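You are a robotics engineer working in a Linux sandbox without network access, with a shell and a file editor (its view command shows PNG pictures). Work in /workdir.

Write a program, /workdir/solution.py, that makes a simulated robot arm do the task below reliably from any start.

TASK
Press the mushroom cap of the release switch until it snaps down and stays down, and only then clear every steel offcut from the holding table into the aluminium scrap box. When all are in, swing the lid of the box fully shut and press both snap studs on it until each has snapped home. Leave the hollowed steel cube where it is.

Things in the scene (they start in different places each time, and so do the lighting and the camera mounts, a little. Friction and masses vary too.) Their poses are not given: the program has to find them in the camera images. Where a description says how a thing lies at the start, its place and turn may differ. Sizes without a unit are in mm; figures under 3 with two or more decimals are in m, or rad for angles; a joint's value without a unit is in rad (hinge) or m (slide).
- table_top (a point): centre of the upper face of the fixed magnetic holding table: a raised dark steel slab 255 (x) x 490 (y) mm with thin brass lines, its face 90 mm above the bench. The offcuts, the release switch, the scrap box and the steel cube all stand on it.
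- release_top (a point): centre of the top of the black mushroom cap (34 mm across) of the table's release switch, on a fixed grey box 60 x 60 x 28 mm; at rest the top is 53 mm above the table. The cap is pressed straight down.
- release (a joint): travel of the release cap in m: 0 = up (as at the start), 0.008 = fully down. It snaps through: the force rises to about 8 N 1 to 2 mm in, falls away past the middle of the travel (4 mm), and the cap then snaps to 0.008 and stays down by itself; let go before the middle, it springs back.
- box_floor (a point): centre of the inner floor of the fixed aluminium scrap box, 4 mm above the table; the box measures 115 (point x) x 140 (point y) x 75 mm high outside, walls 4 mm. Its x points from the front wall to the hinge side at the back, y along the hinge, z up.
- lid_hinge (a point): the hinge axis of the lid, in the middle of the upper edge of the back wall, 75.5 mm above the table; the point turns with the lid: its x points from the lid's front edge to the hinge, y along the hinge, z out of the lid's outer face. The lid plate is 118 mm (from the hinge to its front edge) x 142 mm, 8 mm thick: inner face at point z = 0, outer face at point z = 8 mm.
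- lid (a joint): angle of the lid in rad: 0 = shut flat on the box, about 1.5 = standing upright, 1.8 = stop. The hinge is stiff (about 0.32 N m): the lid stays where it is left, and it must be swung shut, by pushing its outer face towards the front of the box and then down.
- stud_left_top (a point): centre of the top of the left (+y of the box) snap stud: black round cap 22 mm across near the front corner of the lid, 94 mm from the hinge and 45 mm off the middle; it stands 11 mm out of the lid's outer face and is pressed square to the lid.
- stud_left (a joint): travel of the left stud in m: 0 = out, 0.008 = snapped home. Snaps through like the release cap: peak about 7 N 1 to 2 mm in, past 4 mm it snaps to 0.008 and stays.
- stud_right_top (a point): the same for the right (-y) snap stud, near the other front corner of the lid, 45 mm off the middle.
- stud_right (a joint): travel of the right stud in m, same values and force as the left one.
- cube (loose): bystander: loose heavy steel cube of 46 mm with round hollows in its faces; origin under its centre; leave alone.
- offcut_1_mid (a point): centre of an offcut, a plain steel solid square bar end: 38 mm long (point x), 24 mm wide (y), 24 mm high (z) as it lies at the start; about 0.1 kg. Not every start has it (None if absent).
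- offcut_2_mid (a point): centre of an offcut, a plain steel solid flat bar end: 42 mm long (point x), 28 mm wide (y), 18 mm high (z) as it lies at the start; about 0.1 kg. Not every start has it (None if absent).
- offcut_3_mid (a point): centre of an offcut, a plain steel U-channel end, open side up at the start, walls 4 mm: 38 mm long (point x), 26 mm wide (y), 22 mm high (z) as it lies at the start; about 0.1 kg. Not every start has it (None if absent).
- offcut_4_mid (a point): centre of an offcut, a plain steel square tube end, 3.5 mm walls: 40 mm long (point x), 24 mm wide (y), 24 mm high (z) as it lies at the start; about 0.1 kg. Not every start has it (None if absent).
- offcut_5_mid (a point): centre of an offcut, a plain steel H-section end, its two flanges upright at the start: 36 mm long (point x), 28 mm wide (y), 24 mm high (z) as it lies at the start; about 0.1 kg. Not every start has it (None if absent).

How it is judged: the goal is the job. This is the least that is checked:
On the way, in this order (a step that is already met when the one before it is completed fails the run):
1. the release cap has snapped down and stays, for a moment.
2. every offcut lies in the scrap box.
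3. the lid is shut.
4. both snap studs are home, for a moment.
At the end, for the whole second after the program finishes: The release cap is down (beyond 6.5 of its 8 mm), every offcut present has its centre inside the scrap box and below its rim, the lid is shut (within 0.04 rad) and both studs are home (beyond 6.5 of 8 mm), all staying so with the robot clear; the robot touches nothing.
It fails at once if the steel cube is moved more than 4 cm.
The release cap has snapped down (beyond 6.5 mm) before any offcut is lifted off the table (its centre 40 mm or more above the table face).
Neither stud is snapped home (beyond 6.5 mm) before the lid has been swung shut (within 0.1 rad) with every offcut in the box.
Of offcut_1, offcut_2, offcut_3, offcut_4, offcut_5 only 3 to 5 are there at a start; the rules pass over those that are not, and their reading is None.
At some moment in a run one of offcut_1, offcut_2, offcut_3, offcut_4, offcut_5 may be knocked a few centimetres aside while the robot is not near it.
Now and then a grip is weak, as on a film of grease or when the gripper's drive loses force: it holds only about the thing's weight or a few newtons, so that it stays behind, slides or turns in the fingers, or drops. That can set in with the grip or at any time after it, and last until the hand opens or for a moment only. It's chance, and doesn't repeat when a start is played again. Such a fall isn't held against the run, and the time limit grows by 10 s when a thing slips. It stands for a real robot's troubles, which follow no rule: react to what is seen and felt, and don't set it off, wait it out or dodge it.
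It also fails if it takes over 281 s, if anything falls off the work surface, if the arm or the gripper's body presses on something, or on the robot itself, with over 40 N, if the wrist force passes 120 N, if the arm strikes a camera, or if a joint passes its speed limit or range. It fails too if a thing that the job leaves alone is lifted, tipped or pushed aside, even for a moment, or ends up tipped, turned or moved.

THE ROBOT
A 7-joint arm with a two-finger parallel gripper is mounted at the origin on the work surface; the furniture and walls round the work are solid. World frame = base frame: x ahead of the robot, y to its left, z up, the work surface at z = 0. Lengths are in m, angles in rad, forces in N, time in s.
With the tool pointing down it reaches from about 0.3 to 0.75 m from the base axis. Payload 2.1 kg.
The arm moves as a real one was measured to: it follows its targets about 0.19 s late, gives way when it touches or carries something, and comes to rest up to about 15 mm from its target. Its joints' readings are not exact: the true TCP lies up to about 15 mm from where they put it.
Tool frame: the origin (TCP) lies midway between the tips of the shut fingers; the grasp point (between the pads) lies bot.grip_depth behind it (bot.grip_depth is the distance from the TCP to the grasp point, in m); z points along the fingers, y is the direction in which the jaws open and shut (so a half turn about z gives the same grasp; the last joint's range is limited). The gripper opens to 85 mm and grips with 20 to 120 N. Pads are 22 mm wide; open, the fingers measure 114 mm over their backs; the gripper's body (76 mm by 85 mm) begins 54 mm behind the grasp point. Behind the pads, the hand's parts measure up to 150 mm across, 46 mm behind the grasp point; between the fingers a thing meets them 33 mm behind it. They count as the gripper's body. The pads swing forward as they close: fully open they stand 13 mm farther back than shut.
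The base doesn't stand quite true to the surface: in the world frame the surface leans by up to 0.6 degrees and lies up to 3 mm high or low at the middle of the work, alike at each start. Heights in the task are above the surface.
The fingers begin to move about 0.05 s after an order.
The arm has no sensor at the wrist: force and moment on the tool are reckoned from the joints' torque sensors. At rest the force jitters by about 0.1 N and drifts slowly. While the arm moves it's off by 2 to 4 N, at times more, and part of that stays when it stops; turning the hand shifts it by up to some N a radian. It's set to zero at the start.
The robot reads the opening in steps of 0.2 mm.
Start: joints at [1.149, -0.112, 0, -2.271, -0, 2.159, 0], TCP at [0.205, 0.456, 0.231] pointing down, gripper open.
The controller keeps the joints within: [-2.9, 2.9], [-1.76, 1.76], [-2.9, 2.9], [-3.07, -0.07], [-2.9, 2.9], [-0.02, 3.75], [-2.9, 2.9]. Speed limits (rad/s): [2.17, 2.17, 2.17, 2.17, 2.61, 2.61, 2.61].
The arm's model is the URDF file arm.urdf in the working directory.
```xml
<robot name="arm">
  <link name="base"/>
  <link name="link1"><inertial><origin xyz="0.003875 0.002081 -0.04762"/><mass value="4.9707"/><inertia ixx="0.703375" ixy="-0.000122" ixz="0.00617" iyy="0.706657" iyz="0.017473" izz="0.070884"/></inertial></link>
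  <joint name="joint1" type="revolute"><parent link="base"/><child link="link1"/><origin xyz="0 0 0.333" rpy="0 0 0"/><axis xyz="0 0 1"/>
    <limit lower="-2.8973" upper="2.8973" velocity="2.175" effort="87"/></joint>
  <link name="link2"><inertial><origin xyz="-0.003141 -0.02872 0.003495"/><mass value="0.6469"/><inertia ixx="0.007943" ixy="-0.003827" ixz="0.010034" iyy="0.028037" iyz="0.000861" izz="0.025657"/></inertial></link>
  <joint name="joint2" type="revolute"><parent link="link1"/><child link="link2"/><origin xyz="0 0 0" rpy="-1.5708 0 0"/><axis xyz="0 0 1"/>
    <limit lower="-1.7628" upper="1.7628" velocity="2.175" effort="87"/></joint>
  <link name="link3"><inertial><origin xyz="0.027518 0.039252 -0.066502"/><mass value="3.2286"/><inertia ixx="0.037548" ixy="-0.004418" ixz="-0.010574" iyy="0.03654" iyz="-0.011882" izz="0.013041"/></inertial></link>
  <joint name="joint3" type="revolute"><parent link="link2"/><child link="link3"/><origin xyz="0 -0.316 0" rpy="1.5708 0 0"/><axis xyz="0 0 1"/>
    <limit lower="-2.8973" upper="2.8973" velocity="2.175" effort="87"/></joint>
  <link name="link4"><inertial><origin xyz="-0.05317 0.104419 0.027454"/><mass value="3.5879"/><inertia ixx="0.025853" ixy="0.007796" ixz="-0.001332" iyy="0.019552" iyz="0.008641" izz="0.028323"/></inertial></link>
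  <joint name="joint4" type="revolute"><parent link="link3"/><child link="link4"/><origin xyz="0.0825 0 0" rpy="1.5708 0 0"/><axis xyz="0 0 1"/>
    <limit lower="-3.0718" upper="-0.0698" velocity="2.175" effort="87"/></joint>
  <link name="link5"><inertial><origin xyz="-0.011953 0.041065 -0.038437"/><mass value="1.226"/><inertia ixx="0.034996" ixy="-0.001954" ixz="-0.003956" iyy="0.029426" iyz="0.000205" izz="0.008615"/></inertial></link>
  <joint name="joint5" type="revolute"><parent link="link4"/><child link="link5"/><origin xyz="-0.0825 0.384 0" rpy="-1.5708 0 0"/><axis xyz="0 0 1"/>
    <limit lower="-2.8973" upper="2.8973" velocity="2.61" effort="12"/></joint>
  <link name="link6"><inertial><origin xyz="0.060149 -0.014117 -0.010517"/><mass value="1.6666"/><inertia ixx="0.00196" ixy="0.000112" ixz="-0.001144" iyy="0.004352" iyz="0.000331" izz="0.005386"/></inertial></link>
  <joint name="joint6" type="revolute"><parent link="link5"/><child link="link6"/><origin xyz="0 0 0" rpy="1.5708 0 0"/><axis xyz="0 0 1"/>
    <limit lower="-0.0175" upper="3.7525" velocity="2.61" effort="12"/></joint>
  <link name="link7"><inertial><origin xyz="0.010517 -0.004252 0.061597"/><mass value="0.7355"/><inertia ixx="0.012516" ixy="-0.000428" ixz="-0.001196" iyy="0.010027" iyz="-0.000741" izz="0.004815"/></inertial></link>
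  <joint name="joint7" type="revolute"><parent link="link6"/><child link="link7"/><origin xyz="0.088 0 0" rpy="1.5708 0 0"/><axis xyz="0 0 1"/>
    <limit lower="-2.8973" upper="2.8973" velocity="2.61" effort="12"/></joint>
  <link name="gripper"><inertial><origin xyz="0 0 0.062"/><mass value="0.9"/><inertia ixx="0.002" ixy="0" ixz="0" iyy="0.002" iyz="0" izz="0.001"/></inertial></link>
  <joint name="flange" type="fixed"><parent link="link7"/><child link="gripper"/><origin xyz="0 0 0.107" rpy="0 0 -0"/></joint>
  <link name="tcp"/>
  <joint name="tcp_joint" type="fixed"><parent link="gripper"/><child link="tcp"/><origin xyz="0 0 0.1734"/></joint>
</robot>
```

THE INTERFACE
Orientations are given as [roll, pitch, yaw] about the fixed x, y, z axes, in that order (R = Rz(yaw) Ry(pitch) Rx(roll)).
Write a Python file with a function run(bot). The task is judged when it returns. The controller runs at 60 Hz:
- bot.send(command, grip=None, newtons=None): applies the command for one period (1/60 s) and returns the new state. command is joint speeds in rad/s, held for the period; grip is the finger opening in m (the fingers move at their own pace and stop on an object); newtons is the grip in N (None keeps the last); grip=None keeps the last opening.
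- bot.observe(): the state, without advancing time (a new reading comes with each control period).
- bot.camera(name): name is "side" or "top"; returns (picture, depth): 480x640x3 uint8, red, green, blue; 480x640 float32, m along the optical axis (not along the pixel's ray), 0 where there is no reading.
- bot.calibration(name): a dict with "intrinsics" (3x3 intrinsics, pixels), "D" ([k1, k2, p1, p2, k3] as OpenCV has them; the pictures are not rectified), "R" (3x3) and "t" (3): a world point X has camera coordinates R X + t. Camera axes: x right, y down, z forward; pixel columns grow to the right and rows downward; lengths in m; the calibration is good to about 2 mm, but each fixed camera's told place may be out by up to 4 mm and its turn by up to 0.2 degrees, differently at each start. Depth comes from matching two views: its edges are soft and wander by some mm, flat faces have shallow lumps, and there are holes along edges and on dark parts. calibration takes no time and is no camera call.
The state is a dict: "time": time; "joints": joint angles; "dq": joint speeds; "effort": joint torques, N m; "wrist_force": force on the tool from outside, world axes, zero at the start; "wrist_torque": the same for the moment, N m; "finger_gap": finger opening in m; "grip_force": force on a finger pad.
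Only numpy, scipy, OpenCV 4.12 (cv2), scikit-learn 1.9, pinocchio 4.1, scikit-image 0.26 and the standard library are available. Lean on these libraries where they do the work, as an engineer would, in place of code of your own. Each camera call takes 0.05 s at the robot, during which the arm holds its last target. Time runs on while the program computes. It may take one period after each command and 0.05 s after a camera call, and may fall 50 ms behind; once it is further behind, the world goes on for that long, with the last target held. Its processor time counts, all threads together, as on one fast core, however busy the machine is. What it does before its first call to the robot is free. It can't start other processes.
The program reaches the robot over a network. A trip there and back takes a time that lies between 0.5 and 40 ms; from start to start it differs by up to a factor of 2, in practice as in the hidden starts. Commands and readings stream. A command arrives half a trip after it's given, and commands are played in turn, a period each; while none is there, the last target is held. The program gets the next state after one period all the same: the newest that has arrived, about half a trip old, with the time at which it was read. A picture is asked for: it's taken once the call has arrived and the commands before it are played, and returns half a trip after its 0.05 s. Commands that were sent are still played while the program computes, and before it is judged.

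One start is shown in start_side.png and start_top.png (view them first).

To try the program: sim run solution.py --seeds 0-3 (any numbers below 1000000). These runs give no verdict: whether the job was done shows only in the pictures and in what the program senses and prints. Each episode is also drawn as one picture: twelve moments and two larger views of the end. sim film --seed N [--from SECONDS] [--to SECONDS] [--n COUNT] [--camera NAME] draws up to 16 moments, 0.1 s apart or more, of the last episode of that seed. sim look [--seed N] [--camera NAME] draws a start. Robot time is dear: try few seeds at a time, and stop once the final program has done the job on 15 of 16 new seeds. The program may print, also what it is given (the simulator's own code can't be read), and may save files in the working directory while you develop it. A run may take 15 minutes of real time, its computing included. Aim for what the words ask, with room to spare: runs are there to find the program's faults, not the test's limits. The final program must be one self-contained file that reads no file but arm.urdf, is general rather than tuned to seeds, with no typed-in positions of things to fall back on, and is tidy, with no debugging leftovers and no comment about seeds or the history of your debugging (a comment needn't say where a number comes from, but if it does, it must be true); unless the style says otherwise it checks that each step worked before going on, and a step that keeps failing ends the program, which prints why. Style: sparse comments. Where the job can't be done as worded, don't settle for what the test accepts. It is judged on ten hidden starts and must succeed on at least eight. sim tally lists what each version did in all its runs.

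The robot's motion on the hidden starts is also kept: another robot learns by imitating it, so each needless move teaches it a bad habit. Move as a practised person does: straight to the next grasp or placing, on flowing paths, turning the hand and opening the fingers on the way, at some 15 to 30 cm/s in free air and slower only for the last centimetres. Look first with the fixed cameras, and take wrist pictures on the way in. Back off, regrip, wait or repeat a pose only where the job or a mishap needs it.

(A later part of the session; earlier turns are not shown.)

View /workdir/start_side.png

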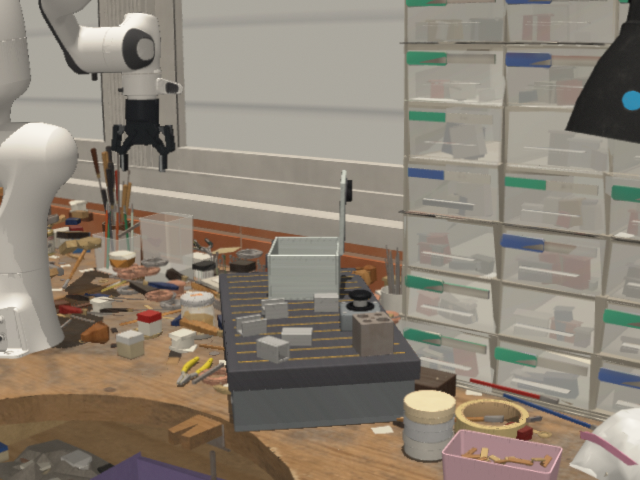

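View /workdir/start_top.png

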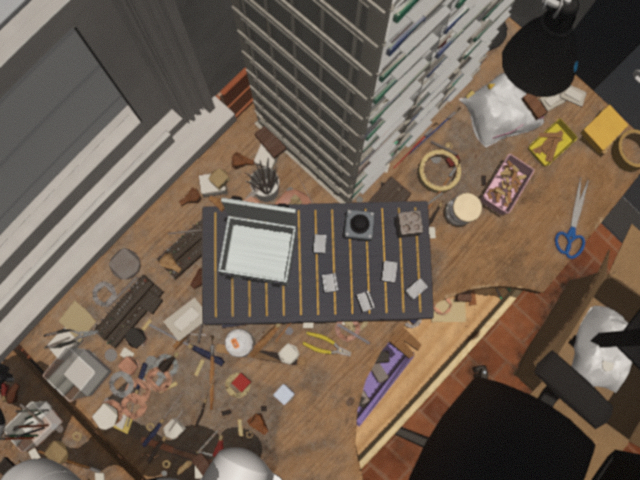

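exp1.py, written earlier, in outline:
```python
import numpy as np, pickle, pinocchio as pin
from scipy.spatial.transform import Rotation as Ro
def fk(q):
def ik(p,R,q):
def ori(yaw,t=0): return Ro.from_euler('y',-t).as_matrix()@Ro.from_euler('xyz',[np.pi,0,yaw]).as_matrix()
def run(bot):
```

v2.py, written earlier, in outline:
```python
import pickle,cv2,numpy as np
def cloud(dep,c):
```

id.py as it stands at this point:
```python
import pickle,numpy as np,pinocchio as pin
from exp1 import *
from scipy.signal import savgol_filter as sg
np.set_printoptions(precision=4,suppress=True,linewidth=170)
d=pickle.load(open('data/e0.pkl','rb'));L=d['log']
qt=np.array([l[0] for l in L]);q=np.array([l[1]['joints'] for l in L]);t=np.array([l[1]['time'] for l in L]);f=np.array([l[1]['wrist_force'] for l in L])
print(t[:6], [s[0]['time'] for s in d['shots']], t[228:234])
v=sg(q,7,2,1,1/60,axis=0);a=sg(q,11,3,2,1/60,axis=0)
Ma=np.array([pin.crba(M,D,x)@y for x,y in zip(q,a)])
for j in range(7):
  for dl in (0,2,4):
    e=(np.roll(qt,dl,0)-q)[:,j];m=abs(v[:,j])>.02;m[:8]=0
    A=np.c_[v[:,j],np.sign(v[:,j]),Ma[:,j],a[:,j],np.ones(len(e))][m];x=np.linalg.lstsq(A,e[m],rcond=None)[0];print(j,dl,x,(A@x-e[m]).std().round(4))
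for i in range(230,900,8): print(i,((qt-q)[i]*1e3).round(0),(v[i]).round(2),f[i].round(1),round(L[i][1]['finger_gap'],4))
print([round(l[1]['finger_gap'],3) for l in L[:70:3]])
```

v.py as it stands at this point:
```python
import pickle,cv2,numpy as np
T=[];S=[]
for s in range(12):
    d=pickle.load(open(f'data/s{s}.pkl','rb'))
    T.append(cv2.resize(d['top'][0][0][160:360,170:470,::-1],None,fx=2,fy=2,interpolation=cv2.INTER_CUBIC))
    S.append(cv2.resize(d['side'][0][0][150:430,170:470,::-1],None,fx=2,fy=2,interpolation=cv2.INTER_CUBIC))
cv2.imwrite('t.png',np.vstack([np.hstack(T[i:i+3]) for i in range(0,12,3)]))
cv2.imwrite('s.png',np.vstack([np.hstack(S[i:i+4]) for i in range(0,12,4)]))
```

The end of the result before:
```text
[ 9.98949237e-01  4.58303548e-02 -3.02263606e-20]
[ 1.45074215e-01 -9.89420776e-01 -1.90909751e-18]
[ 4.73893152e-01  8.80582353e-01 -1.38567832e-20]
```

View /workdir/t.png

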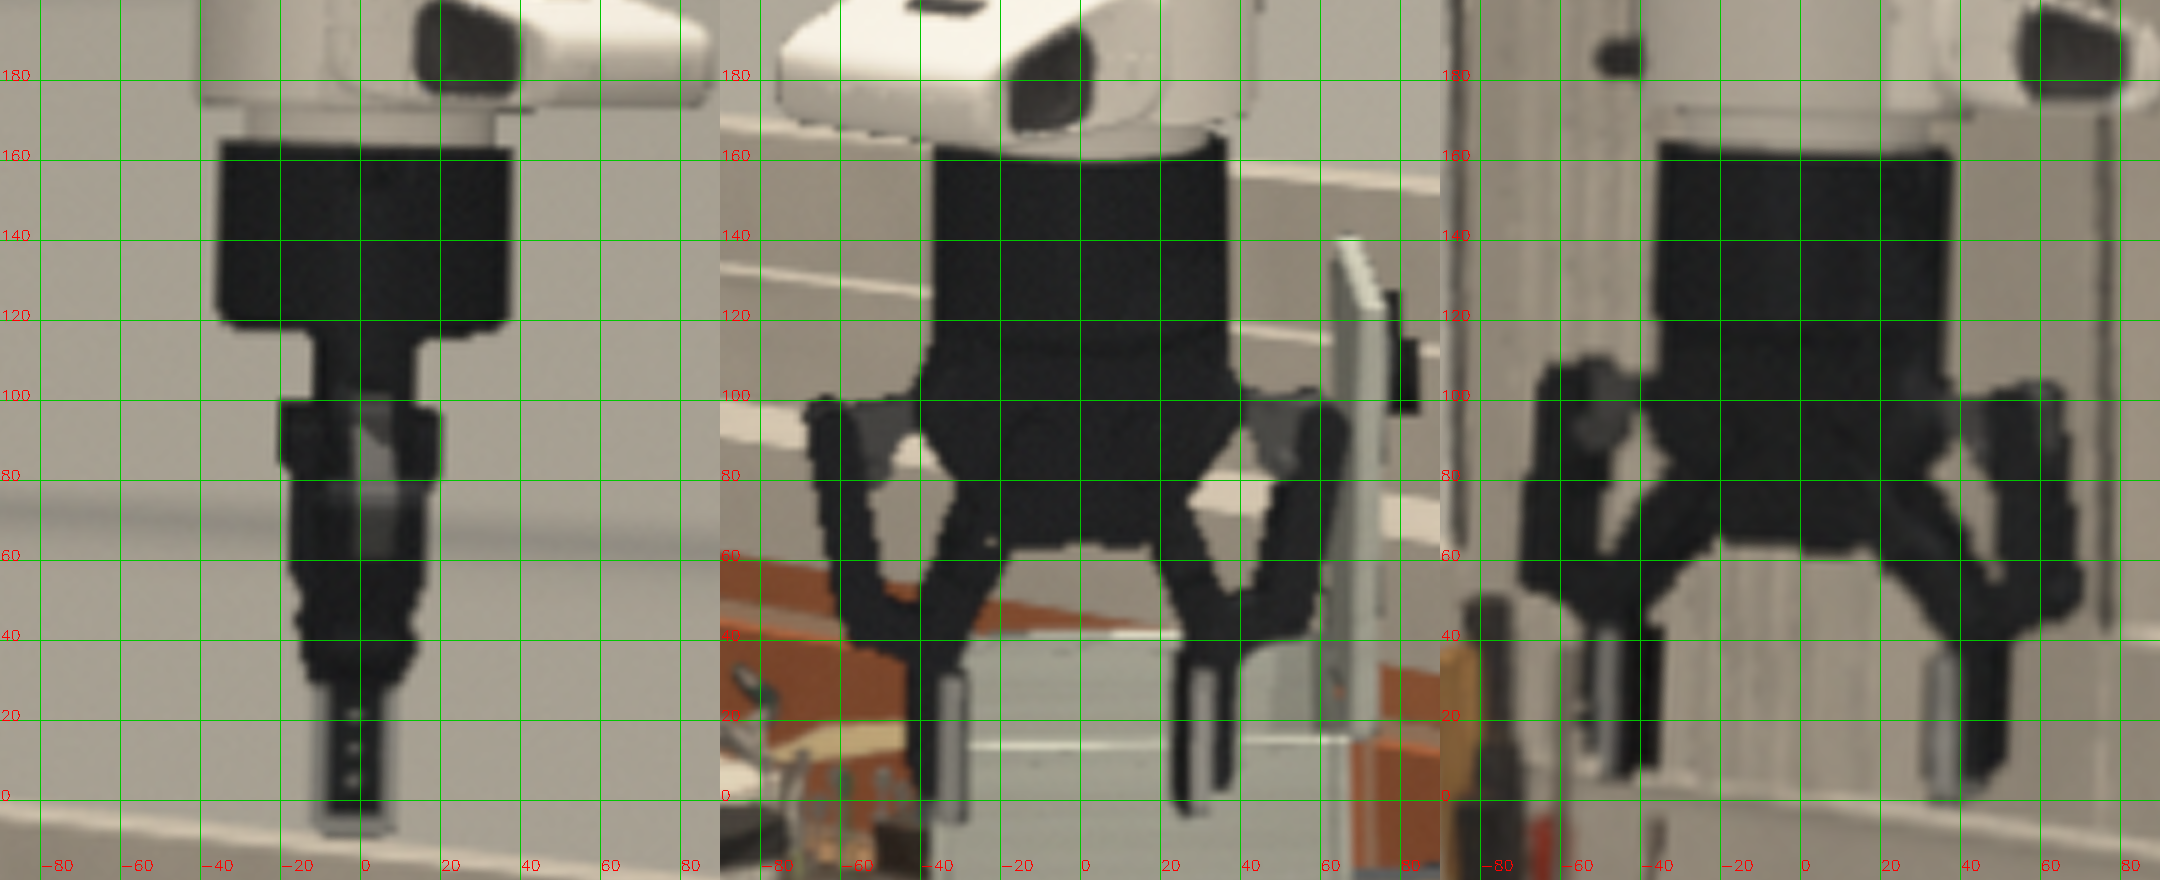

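```bash
cd /workdir; cat > id2.py <<'E'
import pickle,numpy as np,pinocchio as pin
from exp1 import *
from scipy.signal import savgol_filter as sg, lfilter
from scipy.optimize import least_squares
np.set_printoptions(precision=3,suppress=True,linewidth=170)
d=pickle.load(open('data/e0.pkl','rb'));L=d['log']
qt=np.array([l[0] for l in L]);q=np.array([l[1]['joints'] for l in L])
v=sg(q,7,2,1,1/60,axis=0);a=sg(q,11,3,2,1/60,axis=0)
Ma=np.array([pin.rnea(M,D,x,w,y).copy()-pin.rnea(M,D,x,0*w,0*w) for x,w,y in zip(q,v,a)])
m=abs(v)>.02
for fr in('tcp','gripper'):
  J=np.array([pin.computeFrameJacobian(M,D,x,M.getFrameId(fr),pin.LOCAL_WORLD_ALIGNED) for x in q])
  def res(x):
    Kq,Dq,f=x[:7],x[7:14],x[14:21];kx=np.repeat(x[21:23],3);dx=np.repeat(x[23:25],3);n=np.arange(len(q))
    u=np.array([np.interp(n-x[25],n,c) for c in qt.T]).T
    al=x[26];u=lfilter([1-al],[1,-al],u-u[0],axis=0)+u[0]
    e=u-q
    t=Kq*e-Dq*v+np.einsum('nij,ni->nj',J,kx*np.einsum('nij,nj->ni',J,e)-dx*np.einsum('nij,nj->ni',J,v))
    return np.r_[(t-Ma-x[27]*a-f*np.sign(v))[m],(Kq-x0[:7])*.3]
  x0=np.r_[40,30,50,25,35,25,10,4,6,5,5,3,2,1,np.ones(7),400,15,37,2,3,.3,.1]
  r=least_squares(res,x0);print(fr,r.fun.std(),r.x[:7],r.x[7:14],r.x[14:21],r.x[21:])
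E
python3 id2.py
cat > v4.py <<'E'
import pickle,cv2,numpy as np
from exp1 import fk
from v2 import cloud
rows=[]
for s in range(3):
  d=pickle.load(open(f'data/e{s}.pkl','rb'));c=d['top_cal'];r=[]
  for i in range(1,7):
    sh=d['shots'][i];p,R=fk(sh[0]['joints'])
    P=(cloud(sh[1][1],c)-p)@R;rad=np.hypot(P[...,0],P[...,1]);print(s,i,[np.median(P[...,2][(rad<a+.01)&(rad>a)&(P[...,2]<-.3)&(P[...,2]>-.4)]).round(4) for a in(0,.01,.02,.03)])
    A,B=np.meshgrid(np.arange(-60,60,.4),np.arange(-60,60,.4))
    u=np.array([0,-1.,0]);u-=R[:,2]*(u@R[:,2]);w=np.cross(R[:,2],u)
    P=p-R[:,2]*.358+A[...,None]*u*1e-3+B[...,None]*w*1e-3
    uv=cv2.projectPoints(P.reshape(-1,3),cv2.Rodrigues(c['R'])[0],c['t'],c['intrinsics'],c['D'])[0].reshape(*A.shape,2).astype(np.float32)
    im=cv2.remap(sh[1][0][...,::-1].copy(),uv,None,cv2.INTER_CUBIC);cv2.circle(im,(150,150),90,(0,0,255));r.append(im)
  rows.append(np.hstack(r))
cv2.imwrite('t.png',np.vstack(rows))
r=[]
for s in (0,6,11):
  d=pickle.load(open(f'data/s{s}.pkl','rb'))
  r.append(cv2.resize(d['top'][0][0][175:330,180:450,::-1],None,fx=4,fy=4,interpolation=cv2.INTER_CUBIC))
cv2.imwrite('s.png',np.vstack(r))
E
python3 v4.py
```

View /workdir/t.png

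View /workdir/s.png

```text
tcp 0.18839833897911012 [38.292 23.928 49.963 18.335 32.736 19.551  9.859] [7.155 5.247 5.091 5.739 4.502 3.412 1.554] [ 0.519  0.327 -0.05   0.181  0.714  0.331  0.25 ] [ 17.429  -0.881  -2.828   0.024 -10.87    0.921   0.256]
gripper 0.19201916320142456 [37.981 24.105 49.964 19.418 32.076 18.387  9.72 ] [7.218 5.535 4.743 5.877 3.91  2.834 1.497] [ 0.475  0.331 -0.051  0.163  0.759  0.32   0.234] [  9.835  -1.006  -5.342  -0.022 -11.28    0.926   0.258]
0 1 [np.float64(-0.3503), np.float64(-0.351), np.float64(-0.3507), np.float64(-0.3449)]
0 2 [np.float64(-0.3482), np.float64(-0.3486), np.float64(-0.3488), np.float64(-0.3405)]
0 3 [np.float64(-0.35), np.float64(-0.3498), np.float64(-0.3497), np.float64(-0.3452)]
0 4 [np.float64(-0.3515), np.float64(-0.3513), np.float64(-0.35), np.float64(-0.3452)]
0 5 [np.float64(-0.35), np.float64(-0.3507), np.float64(-0.3502), np.float64(-0.3454)]
0 6 [np.float64(-0.35), np.float64(-0.3497), np.float64(-0.3491), np.float64(-0.3453)]
1 1 [np.float64(-0.3516), np.float64(-0.352), np.float64(-0.3517), np.float64(-0.3452)]
1 2 [np.float64(-0.3516), np.float64(-0.3515), np.float64(-0.3514), np.float64(-0.348)]
1 3 [np.float64(-0.348), np.float64(-0.3489), np.float64(-0.3499), np.float64(-0.35)]
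1 4 [np.float64(-0.3487), np.float64(-0.3492), np.float64(-0.3504), np.float64(-0.3512)]
1 5 [np.float64(-0.3503), np.float64(-0.35), np.float64(-0.3512), np.float64(-0.3512)]
1 6 [np.float64(-0.3497), np.float64(-0.3502), np.float64(-0.3508), np.float64(-0.3507)]
2 1 [np.float64(-0.3517), np.float64(-0.3516), np.float64(-0.3502), np.float64(-0.3437)]
2 2 [np.float64(-0.3499), np.float64(-0.35), np.float64(-0.3492), np.float64(-0.3433)]
2 3 [np.float64(-0.349), np.float64(-0.3498), np.float64(-0.3488), np.float64(-0.3433)]
2 4 [np.float64(-0.3507), np.float64(-0.3505), np.float64(-0.35), np.float64(-0.345)]
2 5 [np.float64(-0.3498), np.float64(-0.35), np.float64(-0.3502), np.float64(-0.346)]
2 6 [np.float64(-0.349), np.float64(-0.3492), np.float64(-0.3489), np.float64(-0.3439)]
/workdir/id2.py:18: RuntimeWarning: overflow encountered in multiply
  t=Kq*e-Dq*v+np.einsum('nij,ni->nj',J,kx*np.einsum('nij,nj->ni',J,e)-dx*np.einsum('nij,nj->ni',J,v))
scipy/optimize/_lsq/trf.py:527: RuntimeWarning: overflow encountered in dot
  cost_new = 0.5 * np.dot(f_new, f_new)
/workdir/id2.py:18: RuntimeWarning: invalid value encountered in add
  t=Kq*e-Dq*v+np.einsum('nij,ni->nj',J,kx*np.einsum('nij,nj->ni',J,e)-dx*np.einsum('nij,nj->ni',J,v))
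```

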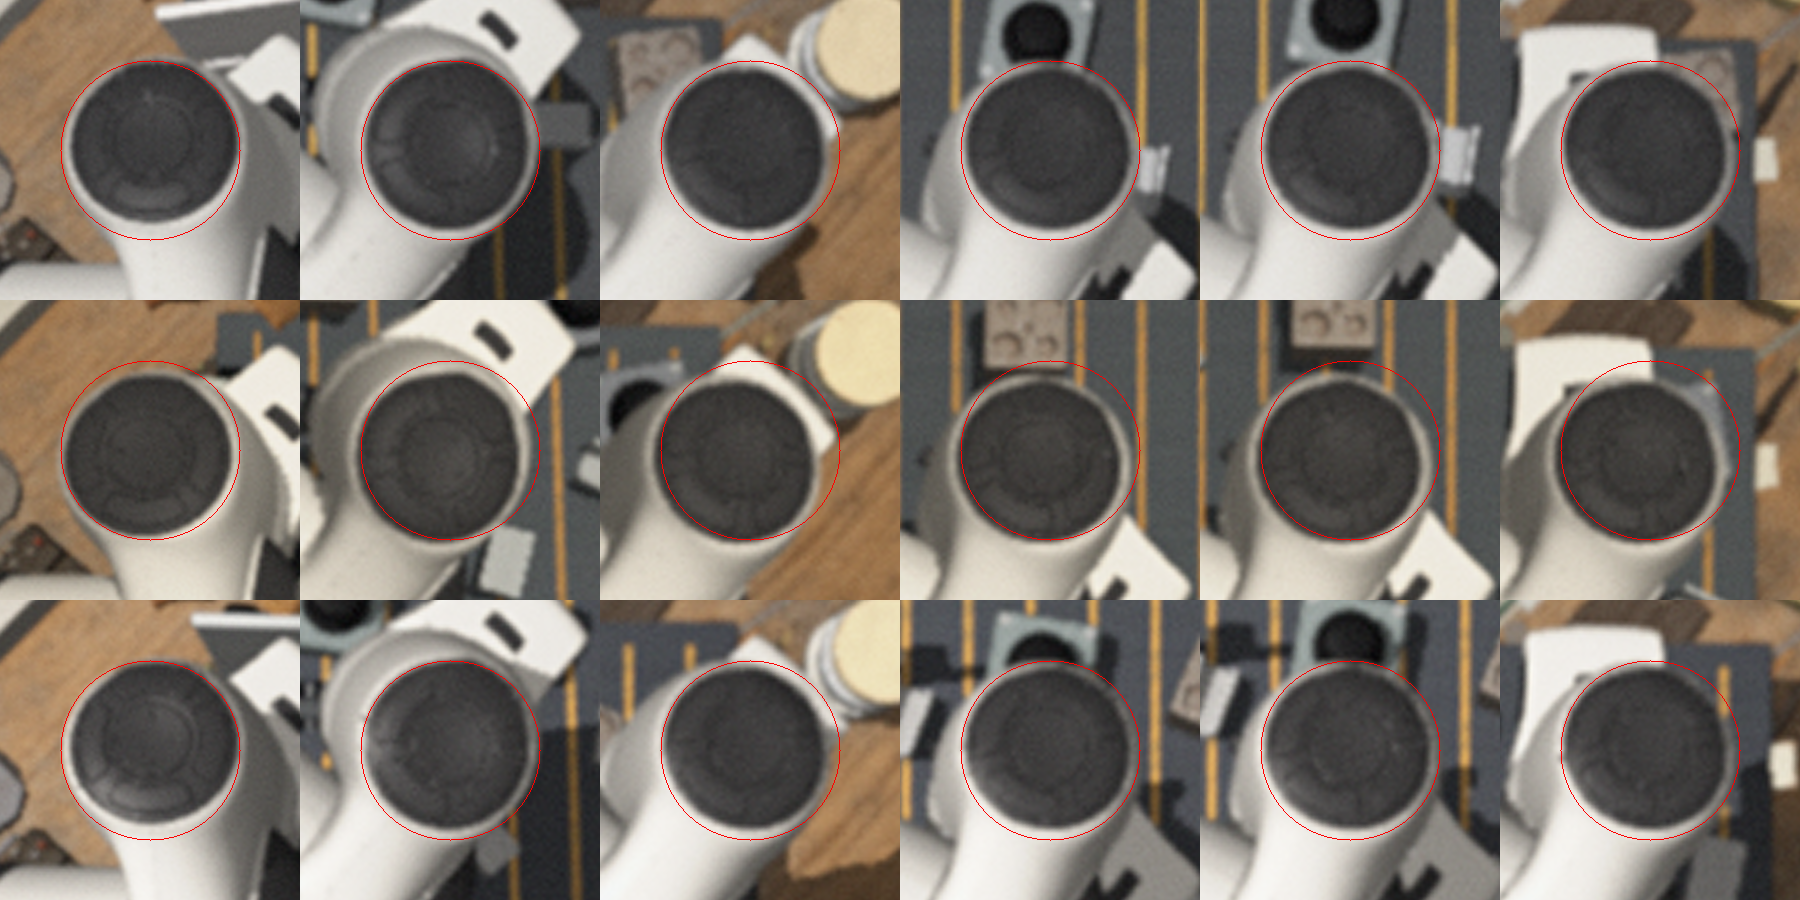

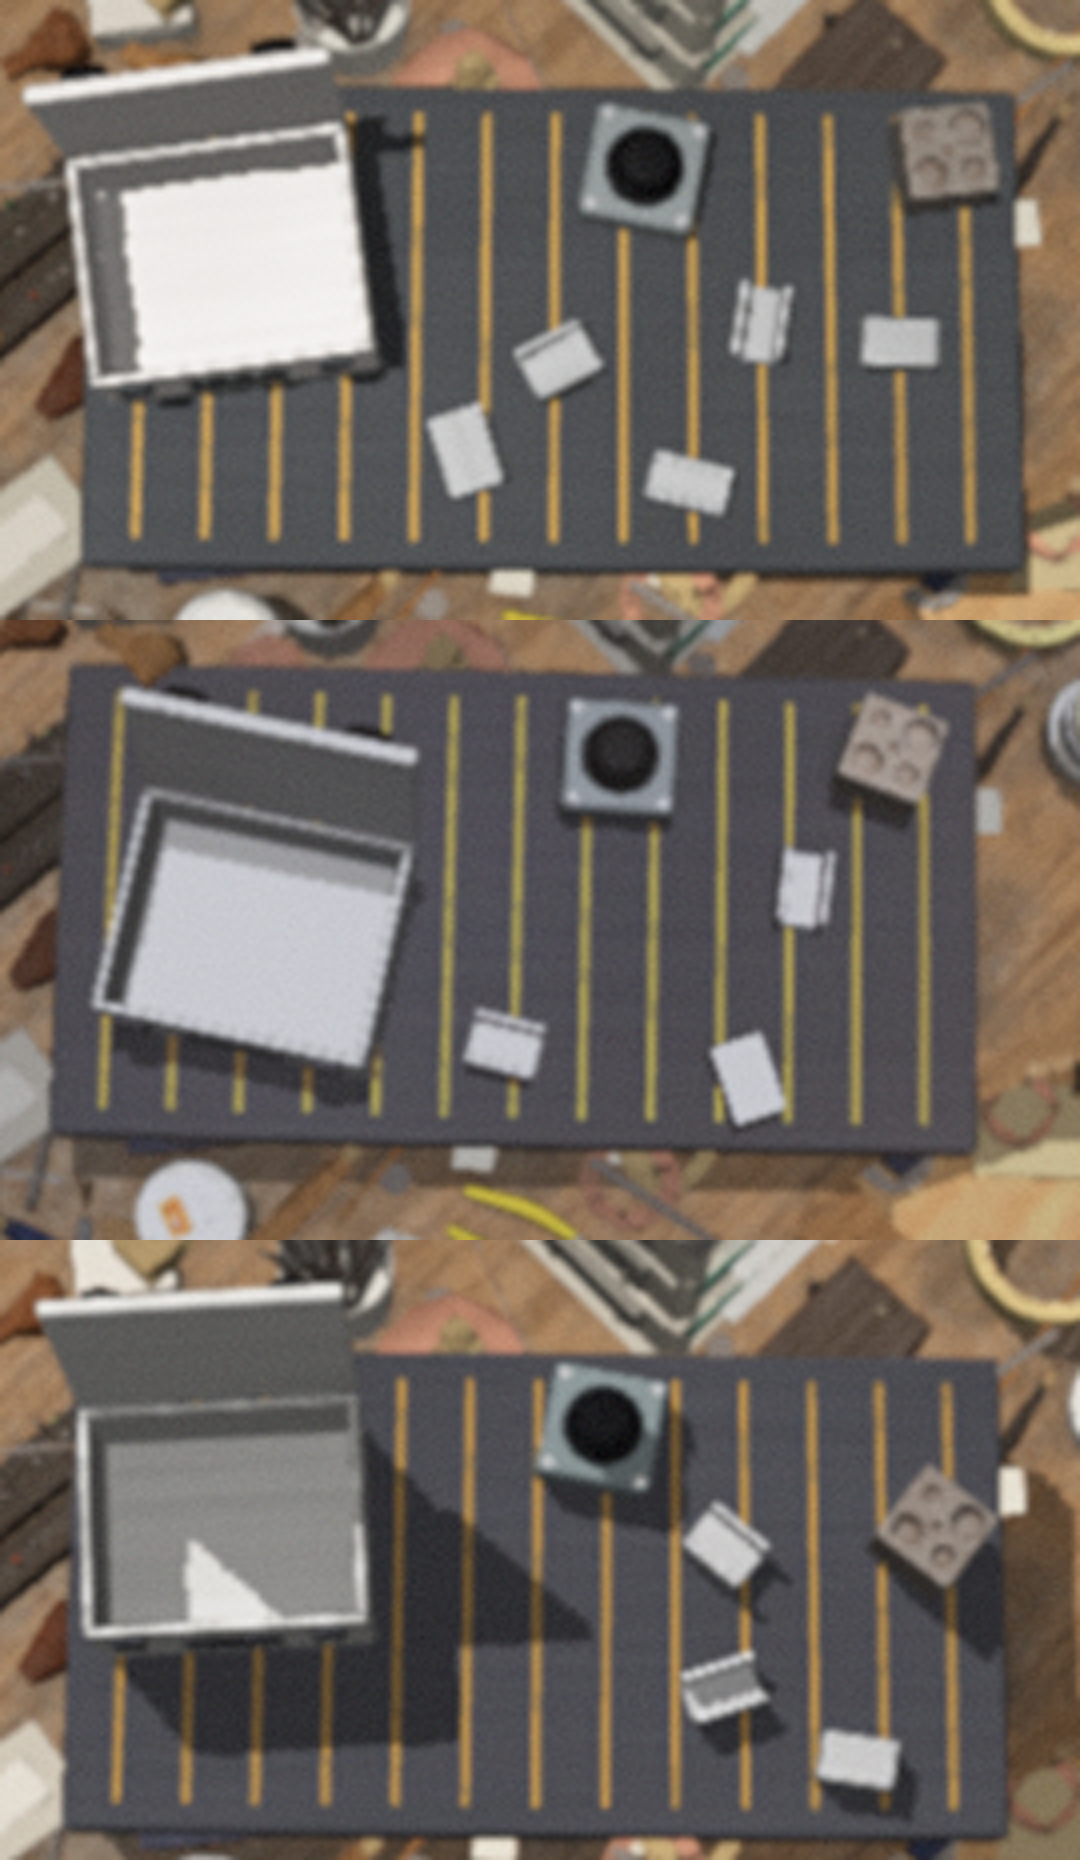

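```bash
cd /workdir; sed -i 's/al=x\[26\];/al=0.;/; s/(Kq-x0\[:7\])\*.3/(Kq-x0[:7])*5/; s/least_squares(res,x0)/least_squares(res,x0,bounds=(0,np.inf),x_scale=x0)/' id2.py; python3 id2.py
cat >> id2.py <<'E'
  def res2(x):
    Kq=x0[:7];f=x[:7];kx=np.repeat(x[7:9],3)
    K=np.diag(Kq)+np.einsum('nij,i,nik->njk',J,kx,J)
    sv=np.sign(v);e=qt-q-x[9]*v-x[10]*a
    T=np.einsum('njk,nk->nj',K,e)-x[11]*Ma-x[12:19]*v
    r=np.where(m,T-f*sv,T-np.clip(T,-f,f))
    return np.linalg.solve(K,r[...,None]).ravel()*1e3
  y0=np.r_[np.ones(7)*.5,400,15,.15,.01,1,np.ones(7)*.5]
  r=least_squares(res2,y0,x_scale=y0);print('B',fr,r.fun.std(),r.x)
E
python3 id2.py | grep -A1 ^B
```

```text
tcp 0.2189806995099716 [40.014 29.94  50.    24.965 34.996 24.985  9.989] [8.182 7.172 3.811 8.193 5.465 4.689 1.733] [0.572 0.419 0.    0.289 0.793 0.472 0.26 ] [ 40.341   0.      0.      0.182   0.    705.042   0.105]
gripper 0.22561931364584858 [40.011 29.932 50.    24.972 34.994 24.975  9.99 ] [8.428 7.649 4.863 8.202 5.04  4.323 1.767] [0.538 0.456 0.009 0.252 0.878 0.488 0.255] [ 44.006   0.      0.      0.149   0.    399.893   0.108]
B tcp 3.327333918357842 [  0.515   0.723   0.728   0.679   0.895   0.557   0.254  96.934   0.543   0.12    0.012   0.565   3.145   2.154 -17.69    3.718   0.794   1.489   0.737]
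gripper 0.22561931364584858 [40.011 29.932 50.    24.972 34.994 24.975  9.99 ] [8.428 7.649 4.863 8.202 5.04  4.323 1.767] [0.538 0.456 0.009 0.252 0.878 0.488 0.255] [ 44.006   0.      0.      0.149   0.    399.893   0.108]
B gripper 3.1583607598693755 [  0.61    0.985   0.815   0.825   0.897   0.534   0.263 213.605   1.578   0.135   0.012   0.759   3.055   2.067 -11.273   3.712   0.352   0.938   0.648]
```

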